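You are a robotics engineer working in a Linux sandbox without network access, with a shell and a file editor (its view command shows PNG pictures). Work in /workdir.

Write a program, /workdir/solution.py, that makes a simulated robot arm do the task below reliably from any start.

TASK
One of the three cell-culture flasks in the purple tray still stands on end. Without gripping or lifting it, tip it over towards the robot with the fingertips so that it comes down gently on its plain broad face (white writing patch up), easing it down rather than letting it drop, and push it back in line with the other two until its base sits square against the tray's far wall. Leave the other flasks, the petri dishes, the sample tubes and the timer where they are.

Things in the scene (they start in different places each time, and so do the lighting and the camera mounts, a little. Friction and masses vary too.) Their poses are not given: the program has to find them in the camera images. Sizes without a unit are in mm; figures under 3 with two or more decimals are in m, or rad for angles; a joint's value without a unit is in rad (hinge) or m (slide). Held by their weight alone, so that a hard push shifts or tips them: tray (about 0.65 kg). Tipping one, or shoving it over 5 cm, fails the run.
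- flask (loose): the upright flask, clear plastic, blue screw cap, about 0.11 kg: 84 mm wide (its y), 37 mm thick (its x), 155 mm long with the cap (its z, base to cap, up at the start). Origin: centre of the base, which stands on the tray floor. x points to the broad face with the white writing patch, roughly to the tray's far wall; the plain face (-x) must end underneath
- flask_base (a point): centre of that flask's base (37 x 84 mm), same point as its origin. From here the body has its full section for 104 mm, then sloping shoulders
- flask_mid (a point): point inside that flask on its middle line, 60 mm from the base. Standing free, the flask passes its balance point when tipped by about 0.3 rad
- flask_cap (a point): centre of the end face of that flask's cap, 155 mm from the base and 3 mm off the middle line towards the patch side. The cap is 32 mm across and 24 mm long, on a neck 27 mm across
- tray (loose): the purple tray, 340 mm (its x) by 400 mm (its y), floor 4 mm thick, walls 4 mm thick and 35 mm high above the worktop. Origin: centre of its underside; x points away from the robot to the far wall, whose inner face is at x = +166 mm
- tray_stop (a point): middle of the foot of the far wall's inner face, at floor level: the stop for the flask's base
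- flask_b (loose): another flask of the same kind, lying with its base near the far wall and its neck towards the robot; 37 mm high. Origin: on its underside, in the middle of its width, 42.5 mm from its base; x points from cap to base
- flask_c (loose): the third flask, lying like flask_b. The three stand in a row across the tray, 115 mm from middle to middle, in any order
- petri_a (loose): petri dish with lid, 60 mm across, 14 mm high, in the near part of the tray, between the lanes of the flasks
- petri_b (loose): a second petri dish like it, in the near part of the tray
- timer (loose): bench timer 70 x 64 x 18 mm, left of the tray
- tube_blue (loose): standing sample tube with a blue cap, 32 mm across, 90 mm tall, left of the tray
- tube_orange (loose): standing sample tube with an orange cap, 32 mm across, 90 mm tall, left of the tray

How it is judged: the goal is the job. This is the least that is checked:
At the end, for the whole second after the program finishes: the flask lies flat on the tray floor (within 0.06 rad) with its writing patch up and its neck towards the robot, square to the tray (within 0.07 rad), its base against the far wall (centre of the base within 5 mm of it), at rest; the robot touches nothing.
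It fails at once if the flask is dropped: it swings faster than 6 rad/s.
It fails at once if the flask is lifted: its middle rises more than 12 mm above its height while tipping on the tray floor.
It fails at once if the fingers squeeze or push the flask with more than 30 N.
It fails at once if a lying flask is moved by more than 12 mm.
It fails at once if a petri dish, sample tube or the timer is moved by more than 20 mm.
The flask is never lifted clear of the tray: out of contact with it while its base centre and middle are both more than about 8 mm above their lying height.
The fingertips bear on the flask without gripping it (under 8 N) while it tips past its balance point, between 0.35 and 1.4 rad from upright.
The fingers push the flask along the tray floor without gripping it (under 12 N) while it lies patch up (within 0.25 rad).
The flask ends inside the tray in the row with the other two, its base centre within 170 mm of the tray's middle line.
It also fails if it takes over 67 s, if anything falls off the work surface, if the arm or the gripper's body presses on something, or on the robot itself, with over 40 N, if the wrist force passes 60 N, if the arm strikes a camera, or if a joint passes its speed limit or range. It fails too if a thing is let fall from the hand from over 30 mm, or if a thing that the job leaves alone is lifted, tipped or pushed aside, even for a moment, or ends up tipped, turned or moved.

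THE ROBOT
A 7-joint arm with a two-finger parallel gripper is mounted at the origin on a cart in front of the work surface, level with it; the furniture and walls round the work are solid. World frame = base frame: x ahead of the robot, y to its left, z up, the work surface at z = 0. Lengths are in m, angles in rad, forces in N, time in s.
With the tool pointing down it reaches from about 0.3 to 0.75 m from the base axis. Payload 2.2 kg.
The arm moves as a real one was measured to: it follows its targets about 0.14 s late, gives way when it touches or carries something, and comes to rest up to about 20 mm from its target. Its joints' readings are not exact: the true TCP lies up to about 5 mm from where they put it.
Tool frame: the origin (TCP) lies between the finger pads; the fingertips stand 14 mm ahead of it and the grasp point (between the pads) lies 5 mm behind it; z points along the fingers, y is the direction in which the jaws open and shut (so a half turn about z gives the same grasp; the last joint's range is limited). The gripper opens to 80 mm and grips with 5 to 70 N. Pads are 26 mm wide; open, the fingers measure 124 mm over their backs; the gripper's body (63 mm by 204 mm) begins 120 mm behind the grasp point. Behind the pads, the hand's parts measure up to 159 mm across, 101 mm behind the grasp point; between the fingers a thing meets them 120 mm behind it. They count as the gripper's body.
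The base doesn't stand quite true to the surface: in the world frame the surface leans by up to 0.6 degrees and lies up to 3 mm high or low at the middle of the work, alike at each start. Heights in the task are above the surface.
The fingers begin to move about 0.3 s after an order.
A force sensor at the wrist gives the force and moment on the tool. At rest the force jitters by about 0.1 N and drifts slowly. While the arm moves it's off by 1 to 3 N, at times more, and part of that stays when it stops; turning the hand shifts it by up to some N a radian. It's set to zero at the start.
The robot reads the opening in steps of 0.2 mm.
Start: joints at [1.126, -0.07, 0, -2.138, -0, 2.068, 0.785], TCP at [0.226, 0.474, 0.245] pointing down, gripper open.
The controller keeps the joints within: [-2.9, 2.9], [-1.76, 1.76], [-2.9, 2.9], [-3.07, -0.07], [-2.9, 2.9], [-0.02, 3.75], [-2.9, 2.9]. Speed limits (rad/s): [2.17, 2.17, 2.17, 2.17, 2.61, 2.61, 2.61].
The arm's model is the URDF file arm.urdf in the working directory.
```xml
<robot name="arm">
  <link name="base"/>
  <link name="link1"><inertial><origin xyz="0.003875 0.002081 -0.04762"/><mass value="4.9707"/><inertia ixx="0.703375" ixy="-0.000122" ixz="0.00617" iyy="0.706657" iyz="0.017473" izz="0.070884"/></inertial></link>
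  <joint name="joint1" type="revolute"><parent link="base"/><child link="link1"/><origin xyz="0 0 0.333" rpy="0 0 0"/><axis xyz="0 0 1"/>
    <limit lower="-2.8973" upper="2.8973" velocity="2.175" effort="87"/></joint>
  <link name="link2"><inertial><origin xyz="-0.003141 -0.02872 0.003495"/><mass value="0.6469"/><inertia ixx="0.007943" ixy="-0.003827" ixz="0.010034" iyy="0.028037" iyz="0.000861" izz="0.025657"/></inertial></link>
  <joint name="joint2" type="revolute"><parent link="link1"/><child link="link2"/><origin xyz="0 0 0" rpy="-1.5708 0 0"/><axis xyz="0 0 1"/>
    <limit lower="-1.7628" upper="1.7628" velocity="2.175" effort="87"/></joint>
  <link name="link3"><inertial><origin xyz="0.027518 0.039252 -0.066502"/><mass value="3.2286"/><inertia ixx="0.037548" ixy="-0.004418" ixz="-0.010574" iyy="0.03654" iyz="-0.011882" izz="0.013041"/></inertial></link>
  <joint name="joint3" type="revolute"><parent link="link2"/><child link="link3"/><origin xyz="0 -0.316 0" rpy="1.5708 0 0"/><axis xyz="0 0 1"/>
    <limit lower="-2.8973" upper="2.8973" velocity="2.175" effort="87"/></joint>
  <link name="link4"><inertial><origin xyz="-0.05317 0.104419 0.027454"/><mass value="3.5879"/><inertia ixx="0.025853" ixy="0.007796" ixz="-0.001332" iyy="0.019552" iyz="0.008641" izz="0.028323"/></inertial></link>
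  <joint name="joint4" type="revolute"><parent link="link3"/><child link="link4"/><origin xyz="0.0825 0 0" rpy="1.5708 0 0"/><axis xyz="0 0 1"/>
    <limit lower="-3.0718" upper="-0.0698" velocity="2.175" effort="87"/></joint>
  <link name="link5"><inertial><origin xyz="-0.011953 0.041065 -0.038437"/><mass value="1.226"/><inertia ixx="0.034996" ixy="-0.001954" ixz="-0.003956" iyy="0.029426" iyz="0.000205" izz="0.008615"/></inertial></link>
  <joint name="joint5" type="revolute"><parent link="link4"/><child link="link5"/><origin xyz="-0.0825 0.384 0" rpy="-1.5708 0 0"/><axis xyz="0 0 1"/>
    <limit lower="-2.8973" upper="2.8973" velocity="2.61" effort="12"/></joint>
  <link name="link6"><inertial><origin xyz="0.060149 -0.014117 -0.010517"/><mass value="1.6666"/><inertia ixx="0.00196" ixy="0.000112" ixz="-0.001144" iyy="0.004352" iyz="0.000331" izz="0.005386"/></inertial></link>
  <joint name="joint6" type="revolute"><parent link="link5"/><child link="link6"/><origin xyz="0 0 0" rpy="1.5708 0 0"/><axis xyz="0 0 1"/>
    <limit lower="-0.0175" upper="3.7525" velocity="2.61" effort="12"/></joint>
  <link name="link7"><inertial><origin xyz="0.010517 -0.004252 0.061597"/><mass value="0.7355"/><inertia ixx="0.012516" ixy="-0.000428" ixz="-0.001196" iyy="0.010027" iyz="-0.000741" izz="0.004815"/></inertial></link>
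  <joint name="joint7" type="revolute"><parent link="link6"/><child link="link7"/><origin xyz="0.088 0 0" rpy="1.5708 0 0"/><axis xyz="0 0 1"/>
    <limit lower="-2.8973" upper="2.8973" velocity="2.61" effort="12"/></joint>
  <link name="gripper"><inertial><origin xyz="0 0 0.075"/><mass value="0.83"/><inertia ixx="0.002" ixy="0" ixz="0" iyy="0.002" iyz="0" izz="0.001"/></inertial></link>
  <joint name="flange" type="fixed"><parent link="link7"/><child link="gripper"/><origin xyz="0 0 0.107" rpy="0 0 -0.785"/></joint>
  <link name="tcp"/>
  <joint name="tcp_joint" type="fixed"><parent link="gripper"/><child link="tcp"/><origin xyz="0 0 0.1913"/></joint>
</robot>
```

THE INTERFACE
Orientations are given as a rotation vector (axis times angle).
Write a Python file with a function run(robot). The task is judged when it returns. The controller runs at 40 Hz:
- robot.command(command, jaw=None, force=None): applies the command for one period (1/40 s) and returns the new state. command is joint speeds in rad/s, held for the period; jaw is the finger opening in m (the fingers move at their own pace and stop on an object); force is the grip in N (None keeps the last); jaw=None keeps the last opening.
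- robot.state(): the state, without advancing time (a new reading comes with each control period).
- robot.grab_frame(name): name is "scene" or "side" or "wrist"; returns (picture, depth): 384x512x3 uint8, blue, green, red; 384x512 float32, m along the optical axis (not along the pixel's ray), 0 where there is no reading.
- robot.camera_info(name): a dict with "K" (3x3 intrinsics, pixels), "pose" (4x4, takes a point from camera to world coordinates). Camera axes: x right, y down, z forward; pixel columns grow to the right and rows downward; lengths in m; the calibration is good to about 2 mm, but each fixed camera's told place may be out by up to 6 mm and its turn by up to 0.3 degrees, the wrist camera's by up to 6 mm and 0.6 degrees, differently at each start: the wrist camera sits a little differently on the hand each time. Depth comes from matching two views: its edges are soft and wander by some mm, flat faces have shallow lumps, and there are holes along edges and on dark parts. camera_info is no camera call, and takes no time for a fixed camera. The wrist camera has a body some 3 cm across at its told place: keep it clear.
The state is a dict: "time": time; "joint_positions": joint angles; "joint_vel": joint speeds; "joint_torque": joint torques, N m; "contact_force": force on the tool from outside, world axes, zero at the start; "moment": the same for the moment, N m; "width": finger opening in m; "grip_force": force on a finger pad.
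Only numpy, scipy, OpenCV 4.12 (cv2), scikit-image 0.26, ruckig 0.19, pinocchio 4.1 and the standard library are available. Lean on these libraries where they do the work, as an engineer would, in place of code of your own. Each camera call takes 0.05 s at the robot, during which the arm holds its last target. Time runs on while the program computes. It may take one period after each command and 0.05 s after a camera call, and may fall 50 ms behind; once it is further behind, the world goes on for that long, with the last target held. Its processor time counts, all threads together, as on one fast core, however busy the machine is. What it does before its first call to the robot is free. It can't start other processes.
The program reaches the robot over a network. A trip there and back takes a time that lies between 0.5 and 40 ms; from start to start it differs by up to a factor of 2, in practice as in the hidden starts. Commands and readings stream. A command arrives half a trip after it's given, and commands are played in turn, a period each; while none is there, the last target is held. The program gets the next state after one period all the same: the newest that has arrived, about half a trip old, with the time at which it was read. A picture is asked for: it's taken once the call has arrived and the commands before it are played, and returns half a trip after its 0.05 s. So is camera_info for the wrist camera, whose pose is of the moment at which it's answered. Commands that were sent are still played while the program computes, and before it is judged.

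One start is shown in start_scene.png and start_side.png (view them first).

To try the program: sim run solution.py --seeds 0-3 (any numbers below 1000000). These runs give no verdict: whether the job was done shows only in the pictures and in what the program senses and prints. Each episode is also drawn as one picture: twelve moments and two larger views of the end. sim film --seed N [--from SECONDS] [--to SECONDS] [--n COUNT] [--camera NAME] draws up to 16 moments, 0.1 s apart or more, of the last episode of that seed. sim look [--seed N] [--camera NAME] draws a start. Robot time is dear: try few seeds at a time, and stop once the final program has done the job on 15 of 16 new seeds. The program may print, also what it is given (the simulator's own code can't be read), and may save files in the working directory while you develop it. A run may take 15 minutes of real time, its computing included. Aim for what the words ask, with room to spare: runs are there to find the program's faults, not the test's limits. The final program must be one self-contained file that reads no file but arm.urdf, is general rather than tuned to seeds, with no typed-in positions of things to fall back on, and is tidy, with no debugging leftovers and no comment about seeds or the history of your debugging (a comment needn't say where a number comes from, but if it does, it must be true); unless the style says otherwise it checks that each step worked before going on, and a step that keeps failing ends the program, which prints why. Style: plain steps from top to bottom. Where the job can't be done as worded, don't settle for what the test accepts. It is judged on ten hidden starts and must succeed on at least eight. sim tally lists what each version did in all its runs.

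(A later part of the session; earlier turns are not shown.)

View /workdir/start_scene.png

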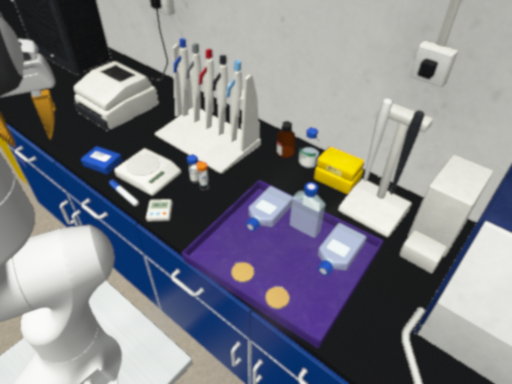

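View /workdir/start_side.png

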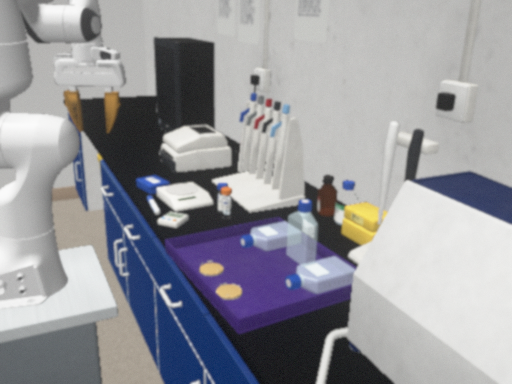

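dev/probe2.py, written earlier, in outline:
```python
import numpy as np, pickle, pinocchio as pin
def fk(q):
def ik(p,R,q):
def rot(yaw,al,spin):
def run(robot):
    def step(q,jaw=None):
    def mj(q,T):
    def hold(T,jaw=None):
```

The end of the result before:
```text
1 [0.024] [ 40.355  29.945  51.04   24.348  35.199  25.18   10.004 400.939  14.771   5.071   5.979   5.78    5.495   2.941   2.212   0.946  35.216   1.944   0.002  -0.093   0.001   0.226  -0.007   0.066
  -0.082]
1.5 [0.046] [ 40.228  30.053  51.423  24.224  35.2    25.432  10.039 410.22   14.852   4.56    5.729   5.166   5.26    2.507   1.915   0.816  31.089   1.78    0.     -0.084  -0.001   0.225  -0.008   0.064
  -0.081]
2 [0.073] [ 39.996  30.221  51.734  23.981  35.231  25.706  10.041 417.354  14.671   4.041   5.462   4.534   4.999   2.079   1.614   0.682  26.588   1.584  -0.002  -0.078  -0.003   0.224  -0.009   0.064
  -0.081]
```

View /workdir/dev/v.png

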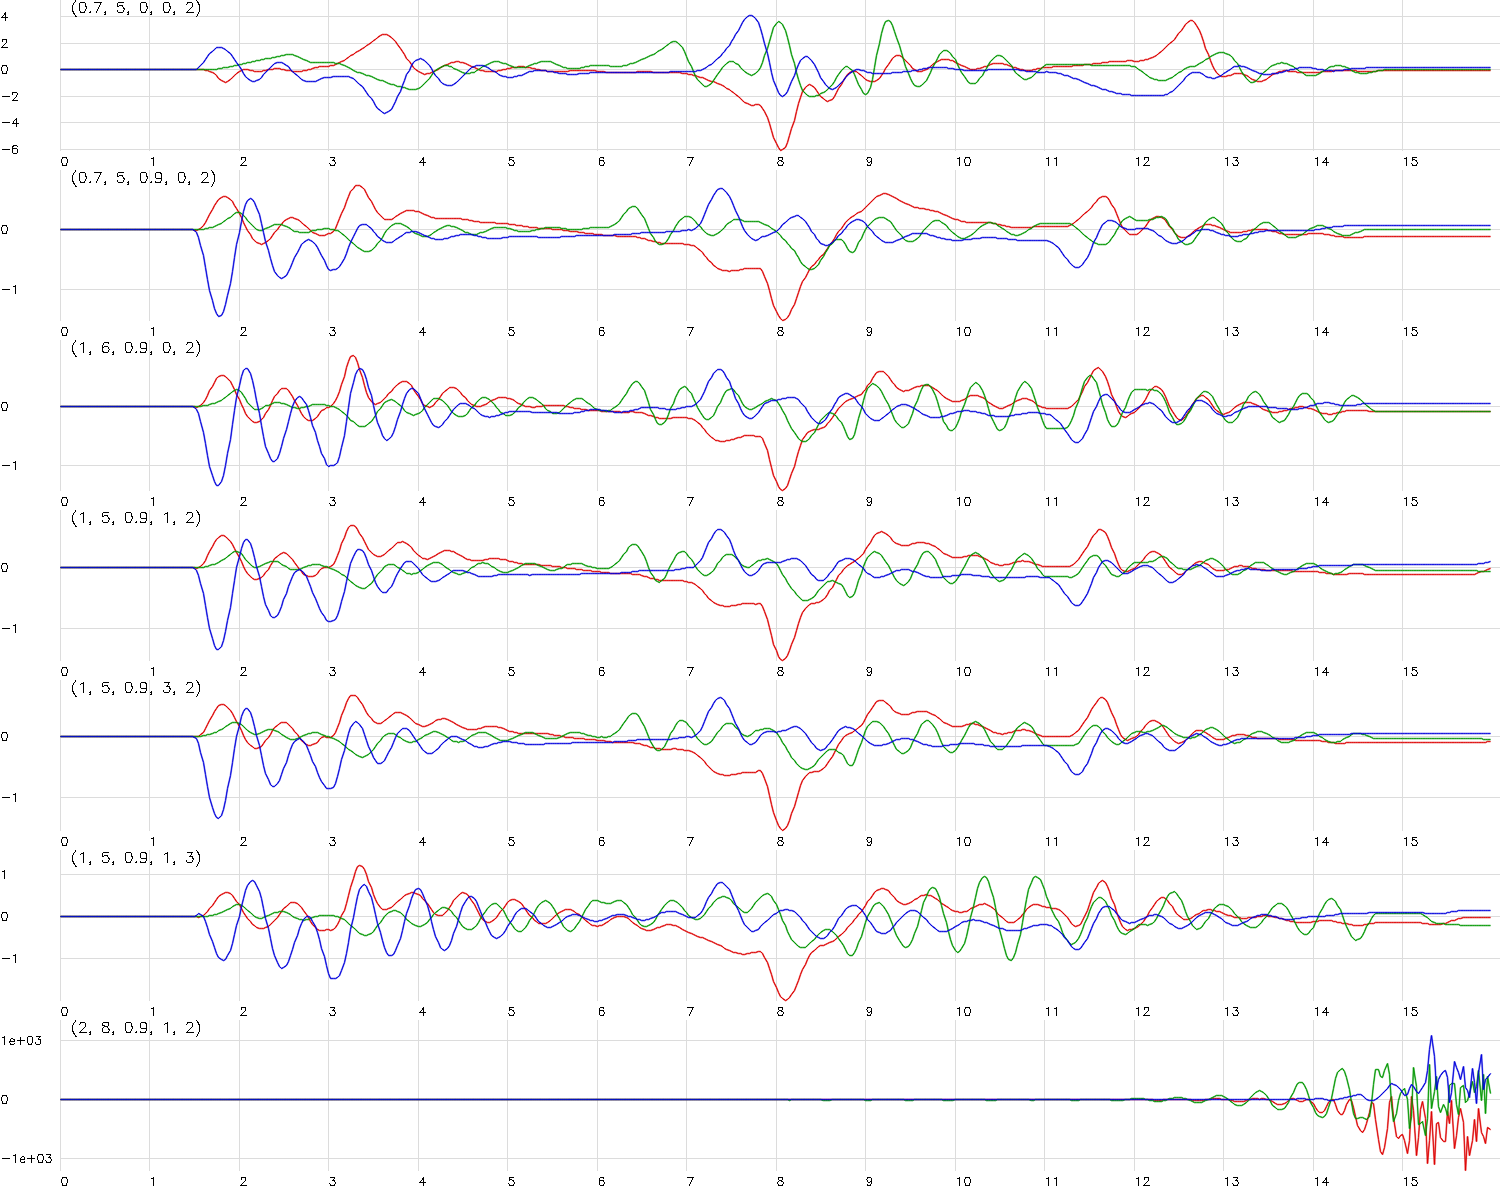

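```bash
cd /workdir; cat > dev/base.py <<'E'
import cv2
import numpy as np
import pinocchio as pin

DT = 1 / 40
UP = np.array([0.0, 0.0, 1.0])

def ease(t):
    return t * t * (3 - 2 * t)

def heading(yaw):
    return np.array([np.cos(yaw), np.sin(yaw), 0.0])

def hand_rotation(yaw, lean, spin):
    return pin.rpy.rpyToMatrix(0, -lean, yaw) @ pin.rpy.rpyToMatrix(np.pi, 0, spin)

class Arm:
    JOINT_STIFFNESS = np.diag([40.0, 30, 50, 25, 35, 25, 10])
    JOINT_DAMPING = np.diag([4.5, 6, 5.5, 5, 3, 2, 1])
    HAND_STIFFNESS = np.diag([400.0, 400, 400, 15, 15, 15])
    HAND_DAMPING = np.diag([36.0, 36, 36, 2, 2, 2])
    FRICTION = np.array([0.74, 1.15, 0.68, 0.8, 0.97, 0.45, 0.34])
    def __init__(self, robot):
        self.robot = robot
        self.model = pin.buildModelFromUrdf("/workdir/arm.urdf")
        self.data = self.model.createData()
        self.state = robot.state()
        self.wanted = np.array(self.state["joint_positions"])
        self.due = self.wanted.copy()
        self.target = self.wanted.copy()
        self.integral = np.zeros(7)
        self.sliding = np.zeros(7)
    def pose(self, q):
        pin.framesForwardKinematics(self.model, self.data, q)
        return self.data.oMf[self.model.getFrameId("tcp")].copy()
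    def jacobian(self, q, frame):
        return pin.computeFrameJacobian(self.model, self.data, q, self.model.getFrameId(frame), pin.LOCAL_WORLD_ALIGNED)
    def solve(self, goal, q):
        for _ in range(60):
            now = self.pose(q)
            error = np.r_[goal.translation - now.translation, pin.log3(goal.rotation @ now.rotation.T)]
            if np.abs(error).max() < 1e-6:
                return q
            jac = self.jacobian(q, "tcp")
            change = jac.T @ np.linalg.solve(jac @ jac.T + 1e-6 * np.eye(6), error)
            q = q + change * min(1.0, 0.2 / np.abs(change).max())
        raise RuntimeError
    def step(self, q, jaw=None):
        error = self.due - self.state["joint_positions"]
        speed = (q - self.wanted) / DT
        self.due, self.wanted = self.wanted, q
        self.integral = np.clip(self.integral + 3.0 * error * DT, -0.08, 0.08)
        self.sliding = np.clip(self.sliding + np.clip(speed / 0.012, -0.5, 0.5), -1, 1)
        jac = self.jacobian(q, "gripper")
        stiffness = self.JOINT_STIFFNESS + jac.T @ self.HAND_STIFFNESS @ jac
        damping = self.JOINT_DAMPING + jac.T @ self.HAND_DAMPING @ jac
        lead = np.linalg.solve(stiffness, damping @ speed + self.FRICTION * self.sliding)
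        command = np.clip((q + lead + 0.5 * error + self.integral - self.target) / DT, -1.7, 1.7)
        self.target = self.target + command * DT
        self.state = self.robot.command(command, jaw)
    def hold(self, seconds, jaw=None):
        for _ in range(round(seconds / DT)):
            self.step(self.wanted, jaw)
    def swing(self, q, seconds):
        start = self.wanted
        for t in np.linspace(0, 1, round(seconds / DT)):
            self.step(start + ease(t) * (q - start))
E
cat dev/base.py > dev/probe3.py; cat >> dev/probe3.py <<'E'
import pickle
def run(robot):
    arm=Arm(robot)
    im,dep=robot.grab_frame('scene');info=robot.camera_info('scene')
    K,T=info['K'],info['pose']
    v,u=np.mgrid[:384,:512]
    P=np.stack([(u-K[0,2])/K[0,0]*dep,(v-K[1,2])/K[1,1]*dep,dep],-1)@T[:3,:3].T+T[:3,3]
    hsv=cv2.cvtColor(im,cv2.COLOR_BGR2HSV)
    m=cv2.inRange(hsv,(122,90,30),(145,255,255))
    n,l,st,_=cv2.connectedComponentsWithStats(m);m=(l==1+st[1:,4].argmax())&(dep>0)
    (cx,cy),(w,h),a=cv2.minAreaRect(P[m][:,:2].astype(np.float32))
    a=(np.radians(a)+np.pi/4)%(np.pi/2)-np.pi/4
    L=(P[...,:2]-[cx,cy])@np.array([[np.cos(a),-np.sin(a)],[np.sin(a),np.cos(a)]])
    cap=np.median(P[(abs(L[...,0])<.165)&(abs(L[...,1])<.19)&(dep>0)&(P[...,2]>.135)&(P[...,2]<.18)],0)
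    p=cap-.12*heading(a)-.02*heading(a+np.pi/2);p[2]=.18
    arm.swing(arm.solve(pin.SE3(hand_rotation(a,.25,np.pi/2),p),np.array([0,0,0,-2.3,0,2.6,-.8])),2.5);arm.hold(.5)
    d=dict(wrist=(robot.grab_frame('wrist'),robot.camera_info('wrist')),wrist2=(robot.grab_frame('wrist'),robot.camera_info('wrist')),cap=cap,yaw=a)
    print(np.round((arm.pose(arm.state['joint_positions']).translation-p)*1e3,1))
    pickle.dump(d,open('/workdir/dev/p3_%d.pkl'%int(abs(T[0,3])*1e7),'wb'))
E
sim run dev/probe3.py --seeds 0-11 | grep -v -e peaks -e drawn | tr '\n' ' '
python3 - <<'E'
import pickle,glob,cv2,numpy as np
I=[pickle.load(open(f,'rb'))['wrist'][0][0] for f in sorted(glob.glob('dev/p3_*'))]
cv2.imwrite('dev/v.png',np.vstack([np.hstack(I[i:i+4]) for i in (0,4,8)]))
E
```

View /workdir/dev/v.png

```text
seed 0: ran (4.54 s, 0.09 s of it while the program computed)   printed:     [-0.7 -0.5 -0.2] seed 1: ran (4.53 s, 0.08 s of it while the program computed)   printed:     [-0.8 -0.3 -0.2] seed 2: ran (4.45 s)   printed:     [-0.7 -0.8 -0.2] seed 3: ran (4.45 s)   printed:     [ 0.2  2.1 -0.2] seed 4: ran (4.73 s, 0.28 s of it while the program computed)   printed:     [-0.8 -0.1 -0.2] seed 5: ran (4.45 s)   printed:     [-0.5  1.6 -0.2] seed 6: ran (4.45 s)   printed:     [-0.7 -0.6 -0.2] seed 7: ran (4.67 s, 0.22 s of it while the program computed)   printed:     [-0.8  0.6 -0.1] seed 8: ran (4.45 s)   printed:     [-0.7  1.4 -0.3] seed 9: ran (4.46 s)   printed:     [-0.7  0.4 -0.1] seed 10: ran (4.51 s, 0.05 s of it while the program computed)   printed:     [-0.6 -0.4 -0.1] seed 11: ran (4.46 s)   printed:     [-0.7  1.2 -0.1] 12 run
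```

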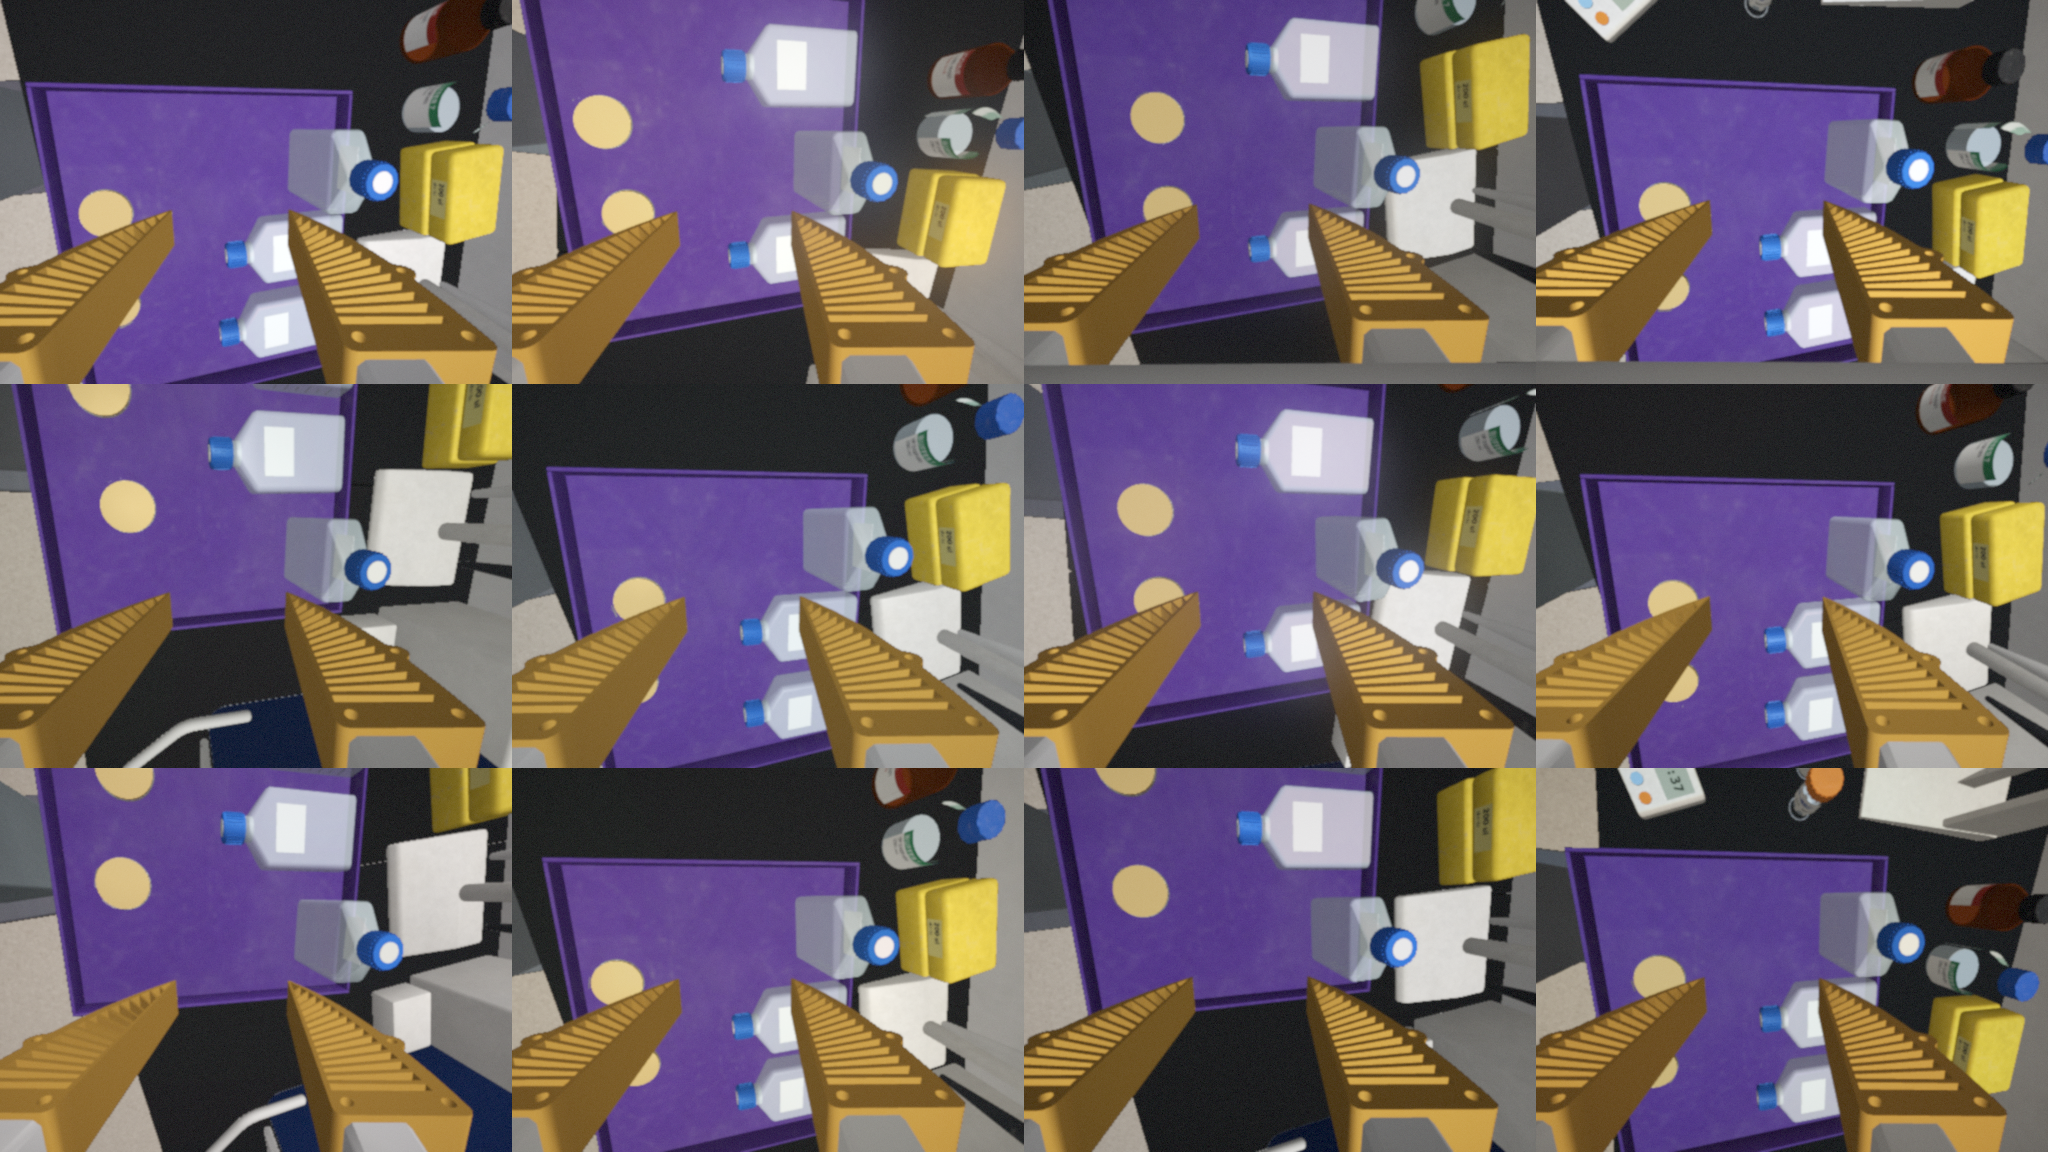

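```bash
cd /workdir; cat > dev/per.py <<'E'
import pickle,glob,cv2,numpy as np,sys
sys.path.insert(0,'dev')
from probe2 import fk
np.set_printoptions(precision=1,suppress=True,linewidth=220)
def on_plane(uv,K,T,z):
    r=np.c_[uv,np.ones(len(uv))]@np.linalg.inv(K).T@T[:3,:3].T
    return T[:3,3]+r*((z-T[2,3])/r[:,2])[:,None]
def cloud(dep,K,T):
    v,u=np.mgrid[:384,:512]
    return np.stack([(u-K[0,2])/K[0,0]*dep,(v-K[1,2])/K[1,1]*dep,dep],-1)@T[:3,:3].T+T[:3,3]
def rfit(A,b,tol):
    k=np.ones(len(b),bool)
    for t in (4*tol,2*tol,tol,tol,tol):
        c=np.linalg.lstsq(A[k],b[k],rcond=None)[0];k=abs(A@c-b)<t
    return c
for f in sorted(glob.glob('dev/p1_*')):
    d=pickle.load(open(f,'rb'));(im,dep),info=d['wrist'];K=info['K']
    X=np.linalg.inv(fk(d['state']['joint_positions']).homogeneous)@info['pose']
    P=cloud(dep,K,X)[(dep>0)&(dep<.22)]
    s=P[(P[:,2]>-.09)&(P[:,2]<-.01)]
    x0=np.median(s[abs(s[:,1])>.05,0])
    side=s[(abs(s[:,0]-x0)<.004)&(abs(s[:,1])>.047)]
    cs=rfit(np.c_[np.ones(len(side)),side[:,1],side[:,2]],side[:,0],.0007)
    inn=s[(abs(s[:,0]-x0+.013)<.008)&(abs(s[:,1])<.05)]
    ci=rfit(np.c_[np.ones(len(inn)),np.sign(inn[:,1]),inn[:,2]],inn[:,1],.001)
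    root=P[(P[:,2]<-.1)&(P[:,0]<x0-.002)&(abs(P[:,1]-ci[0]-.072)<.004)]
    hsv=cv2.cvtColor(cv2.resize(im,None,fx=3,fy=3),cv2.COLOR_BGR2HSV)
    m=cv2.inRange(hsv,(10,110,50),(28,255,255));n,l,st,_=cv2.connectedComponentsWithStats(m)
    ids=1+np.argsort(-st[1:,4])[:2];uv=(np.argwhere(np.isin(l,ids))[:,::-1]-1)/3
    Q=on_plane(uv,K,X,.014);Lf,Rf=Q[Q[:,1]<0],Q[Q[:,1]>0]
    a,b=Lf[:,1].max(),Rf[:,1].min()
    print(f[7:13],'side',cs*1e3,'inner',ci*1e3,'root %.1f'%(np.median(root[:,2])*1e3),'tipz %.1f'%((X[2,3]+(.014-X[2,3])*d['state']['width']/(b-a))*1e3),d['state']['width'])
    off=np.array([cs[0]-.013,ci[0],np.median(root[:,2])+.112])
    d=pickle.load(open(f.replace('p1','p3'),'rb'))
    for key in ('wrist','wrist2'):
        (im,dep),info=d[key];X2=X.copy();X2[:3,3]-=off;T=info['pose']@np.linalg.inv(X)@X2
        P=cloud(dep,K,T);hsv=cv2.cvtColor(im,cv2.COLOR_BGR2HSV);pm=cv2.inRange(hsv,(122,100,30),(145,255,255))>0
        y=d['yaw'];R=np.array([[np.cos(y),-np.sin(y),0],[np.sin(y),np.cos(y),0],[0,0,1]]);o=d['cap']*[1,1,0]
        L=(P-o)@R
        fl=L[pm&(dep>0)&(abs(L[...,2])<.02)];cf=rfit(np.c_[np.ones(len(fl)),fl[:,:2]],fl[:,2],.002);z=cf[0]
        h=L[...,2]-z
        top=(dep>0)&(abs(h-.155)<.008)&(np.hypot(L[...,0],L[...,1])<.04)
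        disc=top&(hsv[...,1]<80)&(hsv[...,2]>130);n,l,st,ce=cv2.connectedComponentsWithStats(disc.astype(np.uint8));i=1+st[1:,4].argmax()
        zc=np.median(L[l==i][:,2]);c=(on_plane(ce[i:i+1],K,T,zc)[0]-o)@R
        fa=L[(dep>0)&(h>.015)&(h<.09)&(abs(L[...,1]-c[1])<.033)&(abs(L[...,0]-c[0]+.0215)<.015)]-c
        k=rfit(np.c_[np.ones(len(fa)),fa[:,1],fa[:,2]+.1],fa[:,0],.0015)
        cont=max(cv2.findContours(pm.astype(np.uint8),cv2.RETR_LIST,cv2.CHAIN_APPROX_NONE)[0],key=len)[:,0]
        E=(on_plane(cont,K,T,z)-o)@R-c;E=E[(abs(E[:,1])<.035)&(abs(E[:,0]+.0215)<.012)]
        k2=rfit(np.c_[np.ones(len(E)),E[:,1]],E[:,0],.0015)
        om=cv2.inRange(hsv,(15,60,130),(30,255,255))&((h<.02)&(dep>0)).astype(np.uint8);n,l,st,ce=cv2.connectedComponentsWithStats(om)
        ds=[]
        for i in range(1,n):
            if st[i,4]>500:
                cc,r=cv2.minEnclosingCircle((L[l==i]-c)[:,:2].astype(np.float32))
                if cc[0]<0 and abs(cc[1])<.1: ds.append(np.array([cc[0]+.0215+.155,cc[1]+k2[1]*cc[0],r])*1e3)
        print('     floor',cf*1e3,'cap',(c-[0,0,z])*1e3,(L[top].mean(0)-c)*1e3,'face',k*1e3,'foot',k2*1e3,ds)
E
python3 dev/per.py
```

```text
379522 side [ 11.    3.9 -14.4] inner [ 2.4 40.2 -3.7] root -114.3 tipz 5.6 0.080472
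     floor [ 6.4 -2.5 -8. ] cap [  9.4   5.8 156.1] [-4.   1.  -1.4] face [-22.5   5.8   5.5] foot [-22.6  -0.8] [array([-72.3, -54.6,  28.6])]
     floor [ 6.4 -2.6 -8. ] cap [  9.4   5.7 156.1] [-4.   1.  -1.4] face [-22.6  14.4   1.6] foot [-22.5  -1.2] [array([-72. , -55.1,  28.3])]
394880 side [  9.5   4.7 -11.6] inner [-3.4 40.  -3.5] root -111.2 tipz 9.3 0.080472
     floor [ 8.  -2.6 -8.2] cap [  5.2   6.4 155.2] [-3.9  1.  -1.3] face [-22.1  -2.5   3.5] foot [-23.3 -13.4] [array([-68. ,  52.8,  28.5]), array([-53.6, -51.9,  28.2])]
     floor [ 8.  -2.6 -8.2] cap [  5.2   6.2 155.2] [-3.7  1.1 -1.3] face [-22.   -5.1   3.4] foot [-23.2 -18. ] [array([-68. ,  54.4,  28.4]), array([-53.2, -50.9,  28.3])]
447023 side [13.4  7.1 -9.6] inner [ 0.8 39.9 -1.4] root -105.9 tipz 12.8 0.080472
     floor [ 8.2 -1.2 -9.5] cap [ 13.6   7.2 155.1] [-4.   0.8 -1.4] face [-21.7  15.4   2.9] foot [-22.3  21.8] [array([-38. ,  45.4,  27.9]), array([-35.7, -62.6,  28.1])]
     floor [ 8.2 -1.2 -9.5] cap [ 13.4   7.2 155.2] [-4.   0.8 -1.4] face [-21.6  17.2   3.4] foot [-22.2  22. ] [array([-38. ,  45.2,  27.9]), array([-36. , -61.8,  27.8])]
506489 side [16.5 -3.5 -7.5] inner [ 2.1 40.  -0.8] root -108.1 tipz 11.4 0.080472
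     floor [ 8.1  1.4 -1.8] cap [ 10.8  12.1 155.5] [-3.8  0.8 -1.3] face [-21.7  36.    4.4] foot [-21.5  37.7] [array([-50.2, -66.6,  27.8])]
     floor [ 8.2  1.6 -1.8] cap [ 10.9  12.2 155.5] [-4.   0.6 -1.4] face [-21.8  36.2  -0.2] foot [-21.6  36.2] [array([-49.8, -67.8,  28.3])]
507210 side [ 12.1   2.1 -10. ] inner [ 0.6 40.1 -7.8] root -112.6 tipz 7.9 0.080472
     floor [ 7.  -6.2 -9.4] cap [  8.    2.9 155.7] [-4.1  0.8 -1.5] face [-22.5  12.9   6.3] foot [-23.3  20.9] [array([-35.2,  47.8,  28.2])]
     floor [ 7.  -6.1 -9.4] cap [  8.1   3.  155.7] [-4.1  0.9 -1.4] face [-22.5  23.6   6.4] foot [-23.3  19.2] [array([-35.3,  47.9,  28.2])]
556720 side [  8.6   4.1 -12.5] inner [  2.3  39.9 -10.2] root -111.7 tipz 8.4 0.080472
     floor [ 8.2 -7.5 -6.8] cap [ 13.2  14.6 154.9] [-4.1  0.7 -1.3] face [-22.7 -25.1  13.2] foot [-23.2 -34. ] [array([-54.6, -58.2,  28.3])]
     floor [ 8.2 -7.4 -6.8] cap [ 13.2  14.5 154.9] [-4.2  0.8 -1.4] face [-22.6 -35.6  15.3] foot [-23.2 -34.1] [array([-54.5, -57.6,  28.1])]
585133 side [12.2  1.6 -3.5] inner [ 3.3 39.9  2.1] root -112.2 tipz 6.5 0.080472
     floor [8.4 1.1 0.3] cap [ 11.4   1.2 155.2] [-4.1  0.8 -1.4] face [-21.8 -50.1  -4.6] foot [-22.2 -46.9] [array([-49.1,  59.1,  27.8]), array([-44.7, -44.9,  27.4])]
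     floor [8.4 1.2 0.3] cap [ 11.5   1.2 155.1] [-4.1  0.8 -1.3] face [-21.8 -47.2  -2.5] foot [-22.3 -45.6] [array([-49.2,  59. ,  27.8]), array([-44.4, -45.8,  27.5])]
602948 side [ 7.8 -3.5 -9.1] inner [ 1.7 40.   2.7] root -109.9 tipz 12.0 0.080472
     floor [ 9.   5.6 -2.7] cap [ 12.5   3.3 155. ] [-4.   0.7 -1.2] face [-21.2  42.  -10.6] foot [-21.   41.2] [array([-43.2, -68.8,  28.1])]
     floor [ 9.   5.5 -2.8] cap [ 12.6   3.4 155. ] [-4.1  1.  -1.2] face [-21.2  42.7  -8.1] foot [-21.2  39.8] [array([-43.3, -68.9,  27.9])]
682659 side [ 7.4  1.2 -9.5] inner [ 2.6 40.   6.5] root -108.6 tipz 13.1 0.080472
     floor [ 8.4  7.9 -7.6] cap [ 17.5   8.1 155.6] [-4.   0.6 -1.4] face [-21.   45.7  -5.2] foot [-20.9  35.5] [array([-53.8,  50.3,  28.1])]
     floor [ 8.5  8.1 -7.7] cap [ 17.5   8.1 155.6] [-4.   0.6 -1.4] face [-21.1  39.9   0.3] foot [-20.9  34.3] [array([-53.8,  50.5,  28. ])]
688417 side [ 8.8  4.2 -7.3] inner [-3.3 40.  -7.7] root -107.2 tipz 14.0 0.080472
     floor [ 8.2 -3.9 -5. ] cap [  8.8   9.5 155.1] [-3.6  0.8 -1.3] face [-22.3 -48.1  10.6] foot [-22.9 -57.7] [array([-70.1, -46.5,  28.2])]
     floor [ 8.2 -4.  -4.9] cap [  8.8   9.5 155. ] [-3.7  0.4 -1.3] face [-22.4 -50.7  11.9] foot [-23.  -55.2] [array([-70.3, -47. ,  28.4])]
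688767 side [ 11.7   7.5 -13.7] inner [-0.7 39.8  1.4] root -112.1 tipz 8.8 0.080472
     floor [  8.9   2.1 -13.3] cap [  8.9   7.3 154.9] [-3.8  0.6 -1.3] face [-21.6 -54.6  -5. ] foot [-21.7 -46.8] [array([-47.7,  56.3,  28. ])]
     floor [  8.9   2.1 -13.2] cap [  8.9   7.2 154.9] [-3.7  0.8 -1.3] face [-21.7 -56.9  -6.5] foot [-21.7 -53.4] [array([-47.6,  58.4,  28.2])]
707638 side [10.6 -3.6 -9.9] inner [-1.3 40.   1.8] root -111.9 tipz 9.9 0.080472
     floor [ 8.4  5.7 -4. ] cap [  4.1  13.4 155.3] [-3.8  0.9 -1.3] face [-21.2  -0.1  -6.1] foot [-21.1  -0.6] [array([-45.4, -59.8,  28.2])]
     floor [ 8.4  5.7 -4. ] cap [  4.1  13.4 155.5] [-3.8  0.8 -1.4] face [-21.3  -5.7  -2.9] foot [-21.   -0.9] [array([-45.3, -59.5,  28. ])]
```

```bash
cd /workdir; cat > dev/ik2.py <<'E'
import sys,time;sys.path.insert(0,'dev')
from base import *
np.set_printoptions(precision=2,suppress=True,linewidth=200)
class R: 
    def state(s):return {'joint_positions':np.zeros(7)}
A=Arm(R());M=A.model;lo,hi=M.lowerPositionLimit,M.upperPositionLimit
def solve(goal,q,elbow):
    side=np.cross(UP,goal.translation);side/=np.linalg.norm(side)
    for _ in range(40):
        now=A.pose(q)
        e=np.r_[goal.translation-now.translation,pin.log3(goal.rotation@now.rotation.T),elbow-side@A.data.oMi[4].translation]
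        if abs(e).max()<1e-5:return q
        J=np.vstack([A.jacobian(q,'tcp'),side@A.jacobian(q,'link4')[:3]])
        d=J.T@np.linalg.solve(J@J.T+1e-6*np.eye(7),e);q=q+d*min(1,.3/abs(d).max())
def hand(piv,yaw,th,AL):
    al=np.interp(th,[.3,1.3],[.3,AL]);Rm=hand_rotation(yaw,al,np.pi/2)
    r=piv+heading(yaw)*(.0055*np.cos(th)-.155*np.sin(th))+UP*(.0055*np.sin(th)+.155*np.cos(th))
    return pin.SE3(Rm,r-Rm@[0,-np.interp(th,[.3,1.3],[.016,.04]),-.004])
rng=np.random.default_rng(0);ES=[-.26,-.2,-.13,0,.13,.2,.26]
for AL in (.72,):
  for n in range(45):
    ty=rng.uniform(-.19,.19);c=np.array([rng.uniform(.495,.53),rng.uniform(-.17,-.04),.006]);lane=rng.choice([-.115,0,.115])
    piv=c+heading(ty)*rng.uniform(.088,.108)+heading(ty+np.pi/2)*lane;yaw=ty+rng.uniform(-.06,.06);out=[]
    t0=time.time()
    for e in ES:
        q=np.array([0,.3,0,-2.1,0,2.6,-.8]);Q=[]
        for th in np.linspace(0,1.5,16):
            q=solve(hand(piv,yaw,th,AL),q,e)
            if q is None:break
            Q.append(q)
        if q is None:out.append('    -     ');continue
        Q=np.array(Q);m=np.minimum(Q-lo,hi-Q).min(0);out.append('%5.2f%d/%3.1f'%(m.min(),m.argmin()+1,abs(np.diff(Q,axis=0)).max()*10))
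    print(piv[:2],'%5.2f'%(yaw-np.arctan2(piv[1],piv[0])),' '.join(out),'%.2f'%(time.time()-t0))
E
python3 dev/ik2.py
python3 - <<'E'
import pickle,glob,numpy as np
for f in sorted(glob.glob('dev/p1_*')):
    (im,dep),info=pickle.load(open(f,'rb'))['scene'];K,T=info['K'],info['pose'];v,u=np.mgrid[:384,:512]
    P=(np.stack([(u-K[0,2])/K[0,0]*dep,(v-K[1,2])/K[1,1]*dep,dep],-1)@T[:3,:3].T+T[:3,3])[dep>0]
    P=P[(P[:,2]>.15)&(P[:,2]<.45)&(P[:,0]>.4)&(P[:,0]<.9)]
    print([np.round(np.percentile(P[(P[:,1]>a)&(P[:,1]<b),0],.5),3) for a,b in((-.34,-.1),(-.49,-.36),(.15,.3))],np.round(np.percentile(P[(P[:,1]<-.34)&(P[:,1]>-.49),1],99),3),np.round(np.percentile(P[(P[:,0]<.68)&(P[:,1]<-.36),1],99.5),3))
E
```

```text
[ 0.61 -0.27]  0.52     -      -0.497/10.2 -0.397/4.2 -0.267/1.8 -0.127/1.0 -0.027/0.8     -      0.02
[ 0.63 -0.21]  0.40  0.372/2.3 -0.205/8.9 -0.867/9.9 -0.357/2.3 -0.117/1.2  0.027/0.9     -      0.02
[ 0.64 -0.07] -0.04  0.434/1.4  0.415/1.7  0.285/2.5 -0.135/18.7 -0.247/3.0  0.167/2.0  0.445/1.6 0.03
[0.59 0.  ] -0.03  0.294/1.5  0.334/1.8  0.215/2.5 -0.155/13.9 -0.297/3.0  0.107/2.0  0.314/1.6 0.03
[0.62 0.03]  0.07  0.395/1.7  0.255/2.1  0.035/3.4 -0.897/12.8 -0.197/2.3  0.107/1.6  0.357/1.4 0.03
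[ 0.61 -0.07]  0.15  0.375/1.9  0.165/2.6 -0.165/4.7 -0.757/8.8 -0.177/1.9  0.077/1.4  0.287/1.2 0.03
[ 0.62 -0.12]  0.33  0.435/2.5 -0.135/5.3  0.046/8.6 -0.487/6.1 -0.157/1.4  0.007/1.1  0.167/1.4 0.03
[ 0.61 -0.13]  0.14  0.395/1.9  0.195/2.5 -0.125/4.6 -0.757/15.1 -0.167/2.0  0.097/1.5  0.307/1.2 0.03
[ 0.62 -0.03]  0.05  0.404/1.6  0.295/2.0  0.095/3.1 -0.947/15.4 -0.207/2.4  0.117/1.7  0.374/1.4 0.03
[ 0.59 -0.05]  0.17  0.325/2.0  0.085/2.7 -0.255/5.3 -3.423/19.8 -0.207/1.9  0.047/1.4  0.247/1.2 0.03
[0.61 0.04] -0.20  0.334/1.2  0.374/1.3  0.404/1.7 -0.273/6.9 -0.537/6.6  0.075/3.0  0.365/2.1 0.02
[ 0.58 -0.22]  0.27  0.375/2.3 -0.045/3.8 -0.545/11.5 -0.567/6.8 -0.167/1.5  0.027/1.2  0.187/1.0 0.02
[ 0.63 -0.13]  0.15  0.415/1.8  0.215/2.5 -0.125/4.7 -0.727/6.3 -0.147/1.9  0.107/1.4  0.317/1.3 0.03
[ 0.62 -0.22]  0.33  0.412/2.3 -0.035/5.5  0.096/8.7 -0.427/2.8 -0.107/1.3  0.047/1.0     -      0.02
[0.6  0.02]  0.16  0.345/1.9  0.115/2.7 -0.205/5.0 -0.747/6.7 -0.197/1.9  0.057/1.4  0.267/1.2 0.02
[0.6  0.05]  0.08  0.354/1.7  0.225/2.2 -0.005/3.5 -0.897/10.7 -0.217/2.3  0.087/1.6  0.304/1.4 0.03
[0.62 0.05] -0.18  0.374/1.2  0.404/1.4  0.444/1.8 -0.253/7.9 -0.487/5.8  0.125/2.8  0.385/2.0 0.03
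[ 0.61 -0.02]  0.26  0.355/2.3 -0.035/3.6 -0.515/10.4 -0.587/7.1 -0.177/1.6  0.027/1.2  0.197/1.1 0.02
[ 0.6  -0.01]  0.12  0.355/1.8  0.175/2.4 -0.095/4.1 -0.817/8.4 -0.207/2.1  0.077/1.5  0.307/1.3 0.02
[0.6  0.07] -0.07  0.304/1.4  0.354/1.7  0.295/2.3 -0.243/11.3 -0.327/3.4  0.117/2.2  0.354/1.7 0.03
[ 0.6  -0.19]  0.35  0.455/2.5 -0.175/5.9  0.056/2.2 -0.467/4.0 -0.157/1.3 -0.007/1.0     -      0.03
[ 0.6  -0.16]  0.40  0.505/2.7 -0.415/9.4 -0.917/13.2 -0.427/12.3 -0.177/1.2 -0.047/1.0  0.107/1.4 0.02
[0.62 0.02] -0.00  0.394/1.5  0.355/1.8  0.205/2.7 -0.463/22.9 -0.237/2.7  0.137/1.9  0.394/1.5 0.03
[ 0.59 -0.26]  0.32  0.455/2.4 -0.075/4.9 -0.715/19.5 -0.477/3.0 -0.137/1.4  0.027/1.1     -      0.02
[ 0.62 -0.12]  0.32  0.435/2.5 -0.135/5.1 -0.775/23.1 -0.487/7.7 -0.157/1.4  0.007/1.1  0.167/1.3 0.02
[ 0.61 -0.08]  0.35  0.395/2.7 -0.255/5.9  0.026/2.4 -0.487/14.1 -0.187/1.3 -0.037/1.0  0.127/0.9 0.02
[0.63 0.05] -0.22  0.384/1.1  0.414/1.3  0.454/1.7  0.415/15.1 -0.567/7.5  0.085/3.2  0.395/2.1 0.02
[ 0.6  -0.23]  0.50  0.572/1.7  0.316/8.9 -0.547/5.0 -0.337/1.9 -0.177/1.1 -0.077/0.8     -      0.02
[0.63 0.06] -0.23  0.362/1.3  0.434/1.3  0.474/1.6  0.445/4.9 -0.587/8.0  0.085/3.2  0.405/2.1 0.02
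[ 0.61 -0.23]  0.34  0.482/2.4 -0.085/5.8  0.086/2.9 -0.437/2.7 -0.127/1.3  0.037/1.0     -      0.02
[ 0.6  -0.06]  0.02  0.344/1.6  0.305/1.9  0.135/2.8 -1.007/19.9 -0.247/2.6  0.107/1.8  0.334/1.5 0.02
[ 0.59 -0.01]  0.25  0.305/2.3 -0.075/3.6 -0.505/9.1 -0.627/6.2 -0.207/1.6 -0.017/1.2  0.177/1.1 0.02
[0.63 0.07] -0.08  0.394/1.3  0.434/1.6  0.355/2.2  0.005/13.6 -0.307/3.5  0.157/2.2  0.415/1.7 0.02
[0.62 0.02] -0.19  0.364/1.2  0.404/1.3  0.444/1.8 -0.253/7.7 -0.497/6.0  0.115/2.9  0.385/2.0 0.02
[0.59 0.03]  0.10  0.345/1.8  0.175/2.3 -0.075/3.8 -0.847/10.0 -0.217/2.2  0.077/1.6  0.284/1.4 0.03
[ 0.6  -0.22]  0.23  0.415/2.1  0.085/3.3 -0.395/8.1 -0.587/4.1 -0.137/1.6  0.067/1.2  0.247/1.5 0.02
[0.59 0.  ]  0.14  0.335/1.9  0.125/2.5 -0.175/4.6 -0.787/12.4 -0.207/2.0  0.057/1.5  0.277/1.3 0.02
[ 0.61 -0.16]  0.28  0.405/2.3 -0.035/4.1 -0.585/13.2 -0.537/15.5 -0.157/1.5  0.027/1.2  0.197/1.0 0.02
[0.59 0.  ]  0.04  0.314/1.6  0.255/2.0  0.075/3.0 -0.967/14.9 -0.247/2.5  0.097/1.8  0.294/1.5 0.03
[ 0.63 -0.23]  0.34  0.312/2.3 -0.015/5.7  0.106/5.2 -0.407/2.7 -0.097/1.3  0.057/1.0     -      0.02
[ 0.62 -0.26]  0.57     -       0.027/6.6 -0.277/3.4 -0.247/1.6 -0.137/1.0 -0.047/0.8     -      0.02
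[ 0.59 -0.2 ]  0.34  0.435/2.6 -0.195/5.8  0.046/2.5 -0.467/14.9 -0.167/1.3 -0.017/1.0  0.147/1.1 0.02
[ 0.61 -0.18]  0.24  0.415/2.2  0.075/3.4 -0.425/8.7 -0.577/4.2 -0.137/1.6  0.067/1.2  0.237/1.5 0.03
[ 0.62 -0.14]  0.40  0.545/2.6 -0.385/9.6 -0.907/12.3 -0.407/2.3 -0.167/1.2 -0.037/1.0     -      0.03
[ 0.61 -0.05]  0.25  0.365/2.3 -0.015/3.5 -0.485/9.5 -0.597/6.8 -0.177/1.6  0.027/1.2  0.197/1.1 0.02
[np.float64(0.776), np.float64(0.758), np.float64(0.715)] -0.367 -0.494
[np.float64(0.78), np.float64(0.761), np.float64(0.717)] -0.37 -0.499
[np.float64(0.627), np.float64(0.754), np.float64(0.712)] -0.371 -0.5
[np.float64(0.775), np.float64(0.755), np.float64(0.715)] -0.369 -0.498
[np.float64(0.608), np.float64(0.759), np.float64(0.72)] -0.369 -0.5
[np.float64(0.771), np.float64(0.752), np.float64(0.709)] -0.377 -0.504
[np.float64(0.629), np.float64(0.757), np.float64(0.716)] -0.369 -0.497
[np.float64(0.772), np.float64(0.754), np.float64(0.712)] -0.366 -0.497
[np.float64(0.577), np.float64(0.749), np.float64(0.706)] -0.372 -0.5
[np.float64(0.775), np.float64(0.755), np.float64(0.716)] -0.37 -0.497
[np.float64(0.607), np.float64(0.755), np.float64(0.714)] -0.373 -0.502
[np.float64(0.78), np.float64(0.761), np.float64(0.72)] -0.378 -0.505
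```

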